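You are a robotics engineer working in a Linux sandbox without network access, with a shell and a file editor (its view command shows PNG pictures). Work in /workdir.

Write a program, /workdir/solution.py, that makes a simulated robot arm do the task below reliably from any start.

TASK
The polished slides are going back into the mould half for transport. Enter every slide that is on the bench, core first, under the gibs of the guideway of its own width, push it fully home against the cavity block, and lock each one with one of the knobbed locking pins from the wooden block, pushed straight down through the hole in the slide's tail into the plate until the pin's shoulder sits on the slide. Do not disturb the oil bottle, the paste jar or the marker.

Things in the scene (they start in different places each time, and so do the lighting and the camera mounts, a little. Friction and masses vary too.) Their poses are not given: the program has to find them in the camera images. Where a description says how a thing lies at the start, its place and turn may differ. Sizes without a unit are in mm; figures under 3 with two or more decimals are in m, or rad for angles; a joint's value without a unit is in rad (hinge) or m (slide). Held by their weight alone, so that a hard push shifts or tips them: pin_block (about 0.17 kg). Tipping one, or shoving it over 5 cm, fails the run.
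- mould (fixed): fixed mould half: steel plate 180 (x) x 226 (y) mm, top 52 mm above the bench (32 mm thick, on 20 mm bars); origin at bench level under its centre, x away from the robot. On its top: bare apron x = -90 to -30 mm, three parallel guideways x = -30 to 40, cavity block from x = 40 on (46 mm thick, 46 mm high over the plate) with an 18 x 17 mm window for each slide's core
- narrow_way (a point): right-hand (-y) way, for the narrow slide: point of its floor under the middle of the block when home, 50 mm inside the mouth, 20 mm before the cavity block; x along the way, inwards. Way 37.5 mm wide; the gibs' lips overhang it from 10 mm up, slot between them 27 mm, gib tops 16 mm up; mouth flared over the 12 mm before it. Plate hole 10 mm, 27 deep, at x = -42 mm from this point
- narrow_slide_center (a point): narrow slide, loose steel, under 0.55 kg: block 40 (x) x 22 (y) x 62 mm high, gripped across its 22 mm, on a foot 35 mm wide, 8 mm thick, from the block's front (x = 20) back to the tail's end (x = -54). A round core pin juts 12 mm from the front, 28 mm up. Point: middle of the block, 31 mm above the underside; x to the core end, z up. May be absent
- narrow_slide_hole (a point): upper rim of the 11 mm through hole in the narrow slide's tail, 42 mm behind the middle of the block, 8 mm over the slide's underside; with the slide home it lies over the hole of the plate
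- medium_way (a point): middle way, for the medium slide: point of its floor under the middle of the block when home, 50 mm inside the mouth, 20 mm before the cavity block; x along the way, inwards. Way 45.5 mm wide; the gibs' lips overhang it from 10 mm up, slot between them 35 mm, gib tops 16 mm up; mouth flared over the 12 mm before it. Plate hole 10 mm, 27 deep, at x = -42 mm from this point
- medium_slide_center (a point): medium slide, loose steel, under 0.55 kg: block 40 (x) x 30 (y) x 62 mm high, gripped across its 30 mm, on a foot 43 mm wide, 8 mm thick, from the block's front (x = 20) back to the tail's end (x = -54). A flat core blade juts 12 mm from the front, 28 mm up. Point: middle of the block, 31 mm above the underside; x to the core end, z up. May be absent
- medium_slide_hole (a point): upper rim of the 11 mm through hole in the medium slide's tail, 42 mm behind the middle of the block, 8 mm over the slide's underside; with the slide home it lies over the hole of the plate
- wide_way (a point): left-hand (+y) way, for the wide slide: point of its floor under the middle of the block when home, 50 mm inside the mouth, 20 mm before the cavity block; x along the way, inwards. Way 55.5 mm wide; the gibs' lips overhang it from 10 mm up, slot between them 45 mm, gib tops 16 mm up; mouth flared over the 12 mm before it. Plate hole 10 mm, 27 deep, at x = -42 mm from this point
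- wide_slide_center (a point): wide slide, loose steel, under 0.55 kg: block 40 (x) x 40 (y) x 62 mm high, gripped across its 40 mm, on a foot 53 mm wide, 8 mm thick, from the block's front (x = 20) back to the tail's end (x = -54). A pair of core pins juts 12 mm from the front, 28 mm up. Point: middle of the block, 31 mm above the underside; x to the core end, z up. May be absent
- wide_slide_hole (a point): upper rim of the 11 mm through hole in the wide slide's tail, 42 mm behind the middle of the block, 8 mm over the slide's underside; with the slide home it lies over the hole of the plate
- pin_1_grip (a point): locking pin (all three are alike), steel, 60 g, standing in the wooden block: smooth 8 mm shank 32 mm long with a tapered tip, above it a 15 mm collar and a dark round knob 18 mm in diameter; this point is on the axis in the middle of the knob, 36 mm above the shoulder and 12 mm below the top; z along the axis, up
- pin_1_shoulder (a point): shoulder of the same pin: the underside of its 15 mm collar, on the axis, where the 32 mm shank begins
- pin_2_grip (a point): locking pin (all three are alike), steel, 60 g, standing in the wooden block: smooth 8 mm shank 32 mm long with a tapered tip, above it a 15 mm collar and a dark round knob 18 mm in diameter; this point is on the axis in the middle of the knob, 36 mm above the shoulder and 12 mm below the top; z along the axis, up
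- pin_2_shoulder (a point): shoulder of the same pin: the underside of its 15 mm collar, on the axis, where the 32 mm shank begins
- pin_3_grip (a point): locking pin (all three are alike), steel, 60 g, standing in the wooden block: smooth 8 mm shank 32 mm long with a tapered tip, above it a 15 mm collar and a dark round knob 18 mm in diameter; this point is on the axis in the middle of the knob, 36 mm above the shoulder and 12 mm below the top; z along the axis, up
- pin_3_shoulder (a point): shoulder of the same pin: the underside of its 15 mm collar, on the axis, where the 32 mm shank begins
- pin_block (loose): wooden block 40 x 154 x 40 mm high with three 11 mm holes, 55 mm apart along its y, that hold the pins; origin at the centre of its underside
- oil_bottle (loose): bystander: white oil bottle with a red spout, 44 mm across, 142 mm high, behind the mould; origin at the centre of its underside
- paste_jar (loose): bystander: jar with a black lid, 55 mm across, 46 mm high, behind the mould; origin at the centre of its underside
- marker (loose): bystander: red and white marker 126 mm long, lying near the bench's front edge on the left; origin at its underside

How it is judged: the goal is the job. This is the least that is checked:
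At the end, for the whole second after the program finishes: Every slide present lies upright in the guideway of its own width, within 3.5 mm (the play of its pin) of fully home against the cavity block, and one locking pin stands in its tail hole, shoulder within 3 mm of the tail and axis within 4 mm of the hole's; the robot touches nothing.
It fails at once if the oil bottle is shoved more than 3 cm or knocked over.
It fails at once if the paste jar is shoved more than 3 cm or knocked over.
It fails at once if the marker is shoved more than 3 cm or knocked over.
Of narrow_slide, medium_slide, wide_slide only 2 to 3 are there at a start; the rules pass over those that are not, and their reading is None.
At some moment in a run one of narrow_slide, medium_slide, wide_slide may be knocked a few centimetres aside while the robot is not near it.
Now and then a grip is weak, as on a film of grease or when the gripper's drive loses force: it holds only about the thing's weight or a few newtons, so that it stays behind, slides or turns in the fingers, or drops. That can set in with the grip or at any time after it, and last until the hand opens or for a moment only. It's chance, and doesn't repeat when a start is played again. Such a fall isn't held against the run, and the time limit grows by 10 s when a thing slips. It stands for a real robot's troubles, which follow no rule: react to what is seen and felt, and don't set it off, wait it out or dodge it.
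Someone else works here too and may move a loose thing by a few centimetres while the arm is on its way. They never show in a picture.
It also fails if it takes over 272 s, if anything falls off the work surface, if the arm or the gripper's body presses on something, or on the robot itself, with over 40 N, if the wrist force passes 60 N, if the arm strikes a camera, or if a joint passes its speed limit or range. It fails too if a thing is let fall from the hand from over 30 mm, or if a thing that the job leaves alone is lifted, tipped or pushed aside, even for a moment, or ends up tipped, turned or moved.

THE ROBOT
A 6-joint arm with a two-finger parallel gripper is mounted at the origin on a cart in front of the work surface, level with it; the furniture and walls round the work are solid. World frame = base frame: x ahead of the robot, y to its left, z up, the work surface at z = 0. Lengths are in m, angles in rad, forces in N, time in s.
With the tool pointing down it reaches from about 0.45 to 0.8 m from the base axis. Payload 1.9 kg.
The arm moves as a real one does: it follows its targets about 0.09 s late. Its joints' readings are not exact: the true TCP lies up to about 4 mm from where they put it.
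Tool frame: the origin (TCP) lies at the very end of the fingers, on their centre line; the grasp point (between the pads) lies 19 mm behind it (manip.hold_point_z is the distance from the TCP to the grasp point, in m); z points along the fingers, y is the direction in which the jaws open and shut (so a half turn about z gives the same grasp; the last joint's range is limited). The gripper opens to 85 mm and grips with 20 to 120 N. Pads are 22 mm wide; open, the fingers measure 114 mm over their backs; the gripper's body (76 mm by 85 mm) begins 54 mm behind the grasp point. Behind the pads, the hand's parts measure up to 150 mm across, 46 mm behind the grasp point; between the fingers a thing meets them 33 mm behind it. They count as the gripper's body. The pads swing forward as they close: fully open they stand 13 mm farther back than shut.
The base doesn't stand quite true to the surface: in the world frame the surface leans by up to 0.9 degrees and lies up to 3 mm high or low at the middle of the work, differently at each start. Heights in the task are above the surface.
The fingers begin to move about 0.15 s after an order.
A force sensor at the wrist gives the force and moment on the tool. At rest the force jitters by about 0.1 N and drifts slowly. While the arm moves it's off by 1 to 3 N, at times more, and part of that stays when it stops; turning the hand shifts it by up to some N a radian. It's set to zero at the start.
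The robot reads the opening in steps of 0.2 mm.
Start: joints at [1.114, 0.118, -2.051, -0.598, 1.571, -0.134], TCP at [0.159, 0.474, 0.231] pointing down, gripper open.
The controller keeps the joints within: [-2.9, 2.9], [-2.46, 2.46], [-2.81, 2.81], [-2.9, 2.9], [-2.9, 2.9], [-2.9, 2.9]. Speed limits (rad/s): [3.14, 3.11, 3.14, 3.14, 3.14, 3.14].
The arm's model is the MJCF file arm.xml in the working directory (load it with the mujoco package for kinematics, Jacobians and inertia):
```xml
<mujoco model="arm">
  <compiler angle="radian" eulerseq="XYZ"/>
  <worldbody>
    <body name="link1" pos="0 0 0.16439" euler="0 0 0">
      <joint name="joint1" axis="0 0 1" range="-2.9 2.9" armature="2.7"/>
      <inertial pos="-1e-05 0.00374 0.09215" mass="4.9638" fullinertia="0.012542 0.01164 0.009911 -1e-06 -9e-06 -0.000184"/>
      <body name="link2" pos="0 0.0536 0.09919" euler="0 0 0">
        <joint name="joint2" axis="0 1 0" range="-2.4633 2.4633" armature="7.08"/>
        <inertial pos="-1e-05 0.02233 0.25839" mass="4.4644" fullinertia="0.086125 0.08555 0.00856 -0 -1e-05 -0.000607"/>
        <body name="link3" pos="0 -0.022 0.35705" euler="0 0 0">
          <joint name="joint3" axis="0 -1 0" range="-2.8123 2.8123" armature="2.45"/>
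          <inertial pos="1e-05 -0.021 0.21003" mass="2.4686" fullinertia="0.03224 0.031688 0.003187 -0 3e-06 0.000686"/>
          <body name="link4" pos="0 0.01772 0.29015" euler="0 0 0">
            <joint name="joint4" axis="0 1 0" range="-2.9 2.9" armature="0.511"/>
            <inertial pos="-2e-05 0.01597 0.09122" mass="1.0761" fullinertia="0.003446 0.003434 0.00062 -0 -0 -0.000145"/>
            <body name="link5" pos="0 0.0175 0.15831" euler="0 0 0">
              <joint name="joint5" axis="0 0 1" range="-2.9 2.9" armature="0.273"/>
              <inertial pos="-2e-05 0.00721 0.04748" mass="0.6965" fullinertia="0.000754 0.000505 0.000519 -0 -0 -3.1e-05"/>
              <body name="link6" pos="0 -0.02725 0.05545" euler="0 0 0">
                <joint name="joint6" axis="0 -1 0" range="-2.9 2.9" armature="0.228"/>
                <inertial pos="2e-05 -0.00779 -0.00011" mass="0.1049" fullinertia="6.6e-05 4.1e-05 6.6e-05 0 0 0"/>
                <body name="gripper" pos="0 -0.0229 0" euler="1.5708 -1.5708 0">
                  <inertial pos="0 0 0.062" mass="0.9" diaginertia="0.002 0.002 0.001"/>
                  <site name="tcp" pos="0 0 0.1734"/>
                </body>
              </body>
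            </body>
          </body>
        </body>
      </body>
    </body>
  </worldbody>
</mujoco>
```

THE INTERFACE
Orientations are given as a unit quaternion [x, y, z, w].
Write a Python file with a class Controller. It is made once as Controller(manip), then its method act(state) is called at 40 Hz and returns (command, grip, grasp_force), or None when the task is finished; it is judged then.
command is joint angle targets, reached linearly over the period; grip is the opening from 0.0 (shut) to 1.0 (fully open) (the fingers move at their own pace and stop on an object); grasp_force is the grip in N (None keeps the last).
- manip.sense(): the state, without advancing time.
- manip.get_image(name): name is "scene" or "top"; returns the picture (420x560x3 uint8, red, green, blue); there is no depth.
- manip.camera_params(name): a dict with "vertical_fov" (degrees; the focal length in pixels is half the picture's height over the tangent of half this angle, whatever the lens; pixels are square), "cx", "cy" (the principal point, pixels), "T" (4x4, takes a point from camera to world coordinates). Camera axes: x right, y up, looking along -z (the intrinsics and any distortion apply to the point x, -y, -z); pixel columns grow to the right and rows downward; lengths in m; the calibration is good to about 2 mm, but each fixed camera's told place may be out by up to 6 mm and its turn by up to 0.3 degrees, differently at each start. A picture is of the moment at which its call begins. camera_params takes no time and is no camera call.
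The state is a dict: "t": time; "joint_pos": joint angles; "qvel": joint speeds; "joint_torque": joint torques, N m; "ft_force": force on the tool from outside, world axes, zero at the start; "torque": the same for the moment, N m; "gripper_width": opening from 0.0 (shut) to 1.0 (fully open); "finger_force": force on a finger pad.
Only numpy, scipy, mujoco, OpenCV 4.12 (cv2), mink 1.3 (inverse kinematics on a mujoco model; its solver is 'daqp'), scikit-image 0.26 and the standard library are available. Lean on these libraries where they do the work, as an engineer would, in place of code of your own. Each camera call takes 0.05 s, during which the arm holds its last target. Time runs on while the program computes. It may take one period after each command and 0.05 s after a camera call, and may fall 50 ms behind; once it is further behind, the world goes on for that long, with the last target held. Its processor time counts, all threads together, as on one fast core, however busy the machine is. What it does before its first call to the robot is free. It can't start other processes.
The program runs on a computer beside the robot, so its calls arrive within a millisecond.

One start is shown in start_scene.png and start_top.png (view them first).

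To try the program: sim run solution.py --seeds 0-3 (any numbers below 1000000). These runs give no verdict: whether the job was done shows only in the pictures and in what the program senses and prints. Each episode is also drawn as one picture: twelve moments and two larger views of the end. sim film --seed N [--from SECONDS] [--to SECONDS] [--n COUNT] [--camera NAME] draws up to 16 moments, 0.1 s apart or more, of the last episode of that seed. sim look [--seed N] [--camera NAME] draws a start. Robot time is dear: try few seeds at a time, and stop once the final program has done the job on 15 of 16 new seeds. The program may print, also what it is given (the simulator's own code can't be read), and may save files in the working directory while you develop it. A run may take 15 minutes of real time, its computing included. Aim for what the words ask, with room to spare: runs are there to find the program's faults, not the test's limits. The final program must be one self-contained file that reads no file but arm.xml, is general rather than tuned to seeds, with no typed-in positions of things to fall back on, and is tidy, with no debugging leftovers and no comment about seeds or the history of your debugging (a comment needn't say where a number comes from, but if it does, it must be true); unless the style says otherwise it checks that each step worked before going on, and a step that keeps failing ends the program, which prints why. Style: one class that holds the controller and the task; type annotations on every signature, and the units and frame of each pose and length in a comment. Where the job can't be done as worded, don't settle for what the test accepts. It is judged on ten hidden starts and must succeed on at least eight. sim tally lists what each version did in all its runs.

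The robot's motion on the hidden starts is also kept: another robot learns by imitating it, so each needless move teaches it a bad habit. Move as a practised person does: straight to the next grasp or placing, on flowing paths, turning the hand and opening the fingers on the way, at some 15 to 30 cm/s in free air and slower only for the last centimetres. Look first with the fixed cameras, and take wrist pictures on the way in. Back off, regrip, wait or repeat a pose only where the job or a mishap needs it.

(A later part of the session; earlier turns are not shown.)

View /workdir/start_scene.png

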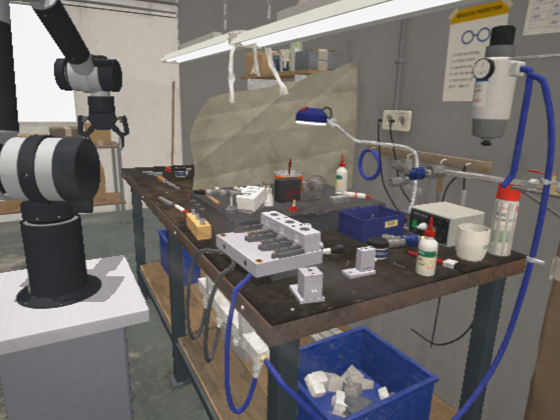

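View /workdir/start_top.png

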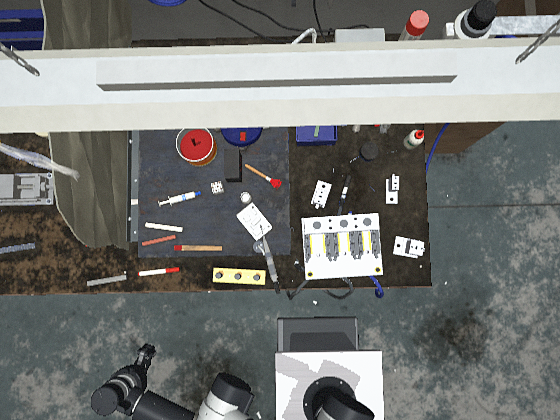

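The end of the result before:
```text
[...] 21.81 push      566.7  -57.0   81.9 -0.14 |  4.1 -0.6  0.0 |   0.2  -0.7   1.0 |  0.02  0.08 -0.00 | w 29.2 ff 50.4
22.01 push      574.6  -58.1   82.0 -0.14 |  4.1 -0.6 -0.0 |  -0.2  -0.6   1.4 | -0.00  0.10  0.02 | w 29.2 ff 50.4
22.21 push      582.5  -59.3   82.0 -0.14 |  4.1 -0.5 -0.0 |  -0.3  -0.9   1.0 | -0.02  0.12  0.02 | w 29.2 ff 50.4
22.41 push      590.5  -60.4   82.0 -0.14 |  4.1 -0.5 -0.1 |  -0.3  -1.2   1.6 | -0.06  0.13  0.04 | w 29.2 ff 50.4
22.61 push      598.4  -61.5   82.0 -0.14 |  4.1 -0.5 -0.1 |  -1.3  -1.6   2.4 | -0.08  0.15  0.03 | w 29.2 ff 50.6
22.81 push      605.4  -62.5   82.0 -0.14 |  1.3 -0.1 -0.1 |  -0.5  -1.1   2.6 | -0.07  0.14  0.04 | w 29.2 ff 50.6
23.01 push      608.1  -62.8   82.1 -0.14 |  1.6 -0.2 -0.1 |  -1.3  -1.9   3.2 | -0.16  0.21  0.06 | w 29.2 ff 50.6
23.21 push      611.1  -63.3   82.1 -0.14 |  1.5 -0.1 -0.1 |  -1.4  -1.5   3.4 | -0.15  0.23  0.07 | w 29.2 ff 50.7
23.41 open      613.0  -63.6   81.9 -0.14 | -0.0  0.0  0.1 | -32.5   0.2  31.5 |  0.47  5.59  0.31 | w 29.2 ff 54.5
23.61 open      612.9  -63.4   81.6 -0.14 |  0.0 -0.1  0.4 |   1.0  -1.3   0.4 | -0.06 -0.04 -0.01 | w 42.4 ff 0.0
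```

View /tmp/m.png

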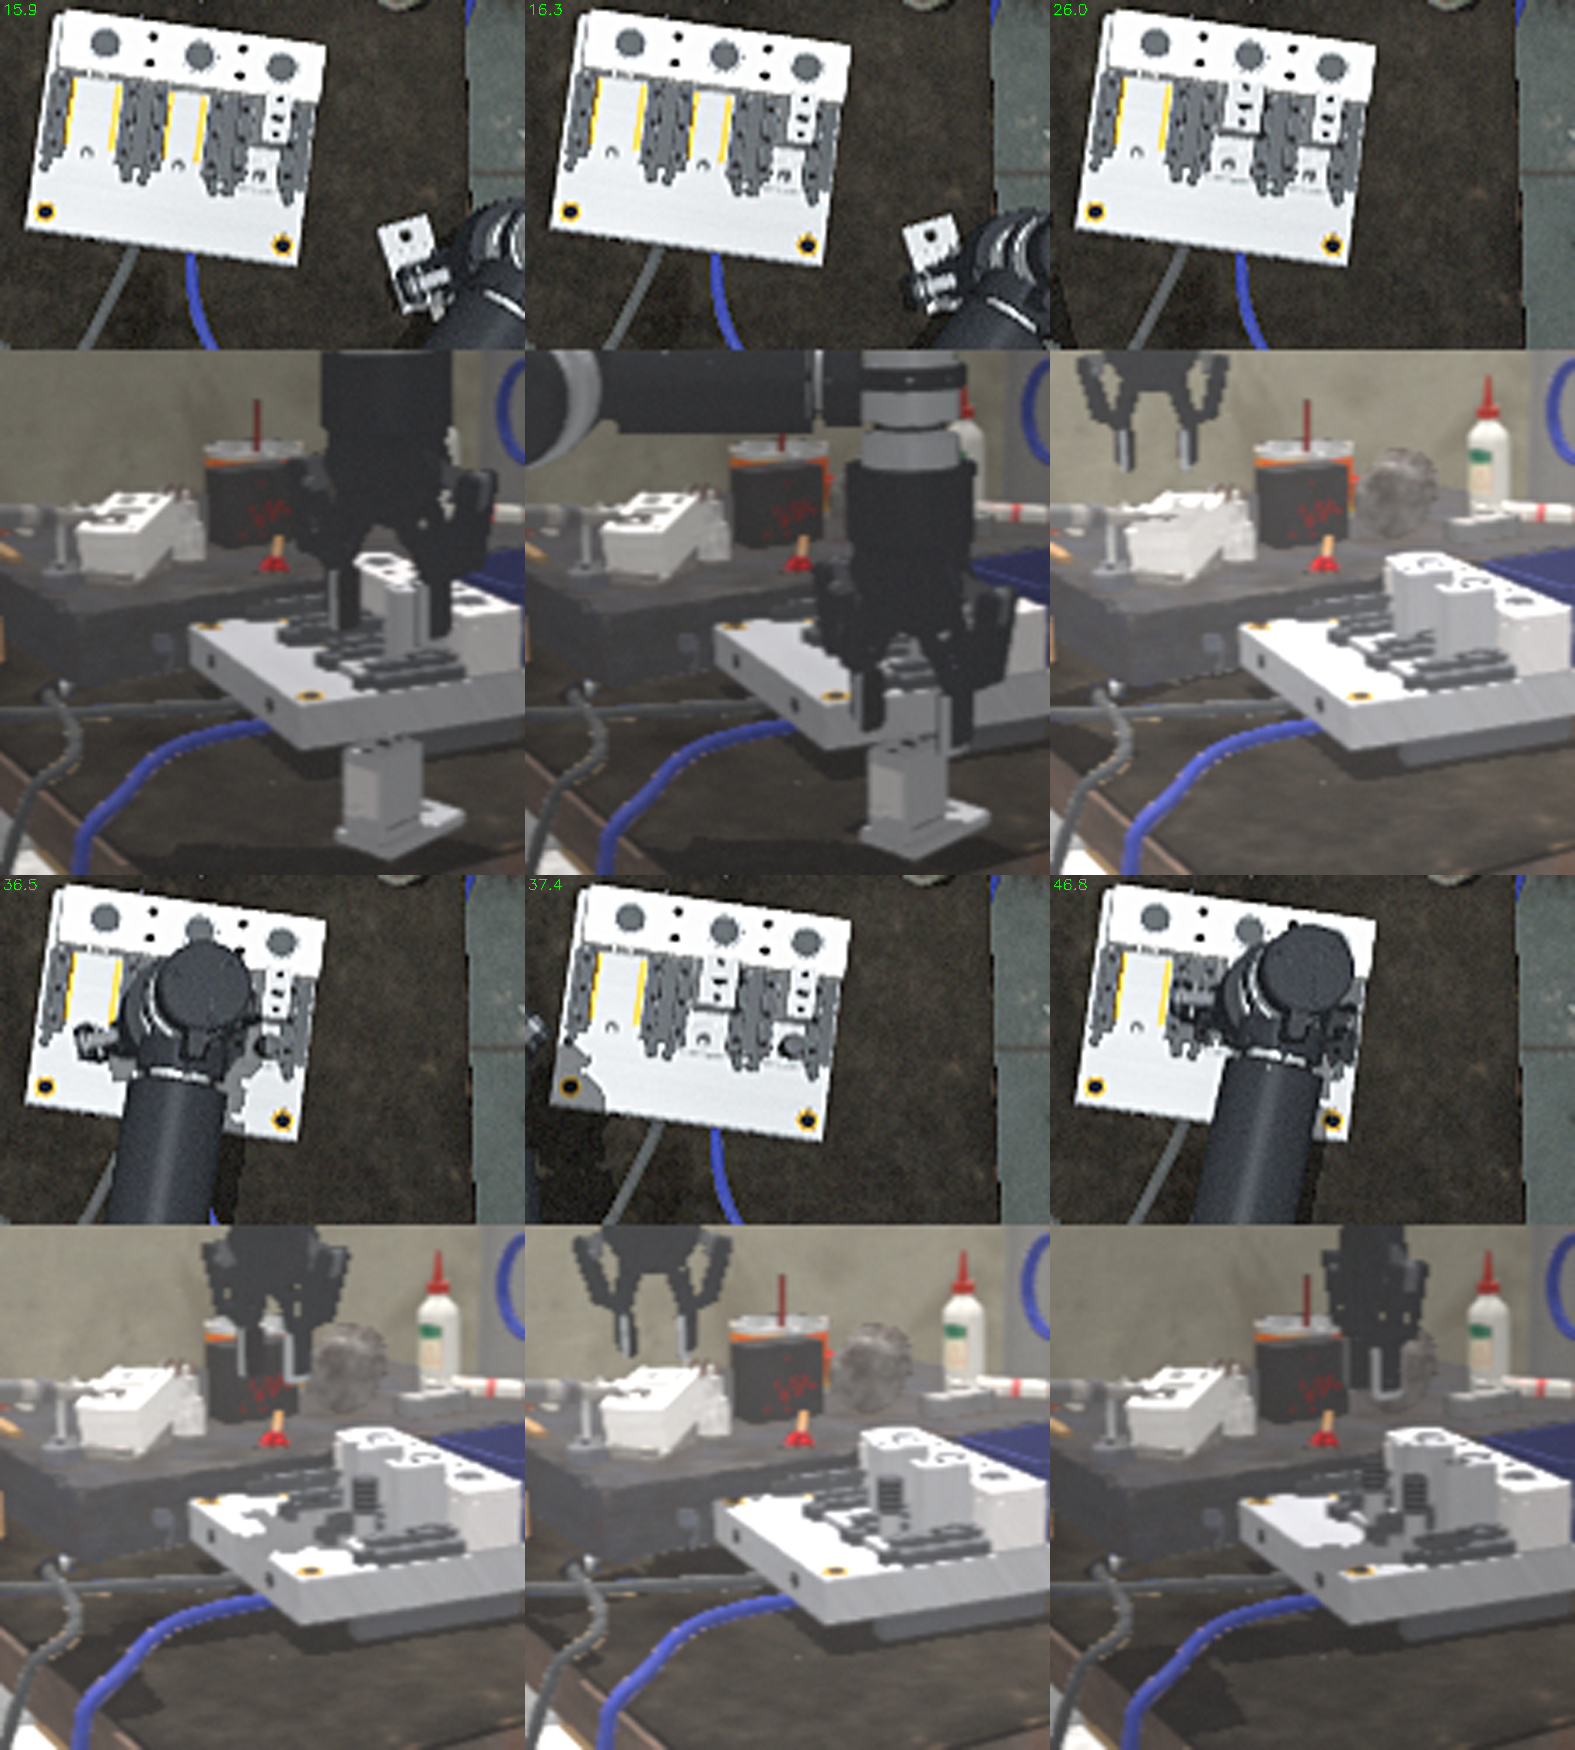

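```bash
cd /workdir; cat > /tmp/id.py <<'E'
import pickle,numpy as np
np.set_printoptions(linewidth=200,suppress=True,precision=2)
exec(open('dev/head.py').read()+open('dev/motion.py').read())
d=pickle.load(open('logs/419412.pkl','rb')); L=d['log']
c=Controller.__new__(Controller); c.model=mujoco.MjModel.from_xml_path('arm.xml'); c.data=mujoco.MjData(c.model); c.joints=L[0]['joint_pos']; c.target=L[0]['target']
C=np.array([c._command(r['target'])[0] for r in L]); Q=np.array([r['joint_pos'] for r in L]); T=np.array([r['t'] for r in L]); TQ=np.array([r['joint_torque'] for r in L])
k=np.where((T>39.8)&(T<43.1))[0]
for lag in (.09,.095,.1,.11):
    E=Q[k]-np.array([np.interp(T[k]-lag,T,C[:,j]) for j in range(6)]).T; print(lag,E.std(0)*1e3)
lag=.11
Cd=np.array([np.interp(T-lag,T,C[:,j]) for j in range(6)]).T
V=np.gradient(Cd,T,axis=0); A=np.gradient(V,T,axis=0)
for i in k[::2]: print('%.2f'%T[i],(Q[i]-Cd[i])[[0,1,2,3,5]]*1e3,V[i,:3],A[i,:3],TQ[i,0].round(1))
E
python /tmp/id.py
```

```text
Traceback (most recent call last):
  File "/tmp/id.py", line 6, in <module>
    C=np.array([c._command(r['target'])[0] for r in L]); Q=np.array([r['joint_pos'] for r in L]); T=np.array([r['t'] for r in L]); TQ=np.array([r['joint_torque'] for r in L])
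                ~~~~~~~~~~^^^^^^^^^^^^^
  File "<string>", line 99, in _command
AttributeError: 'Controller' object has no attribute 'opening'
```

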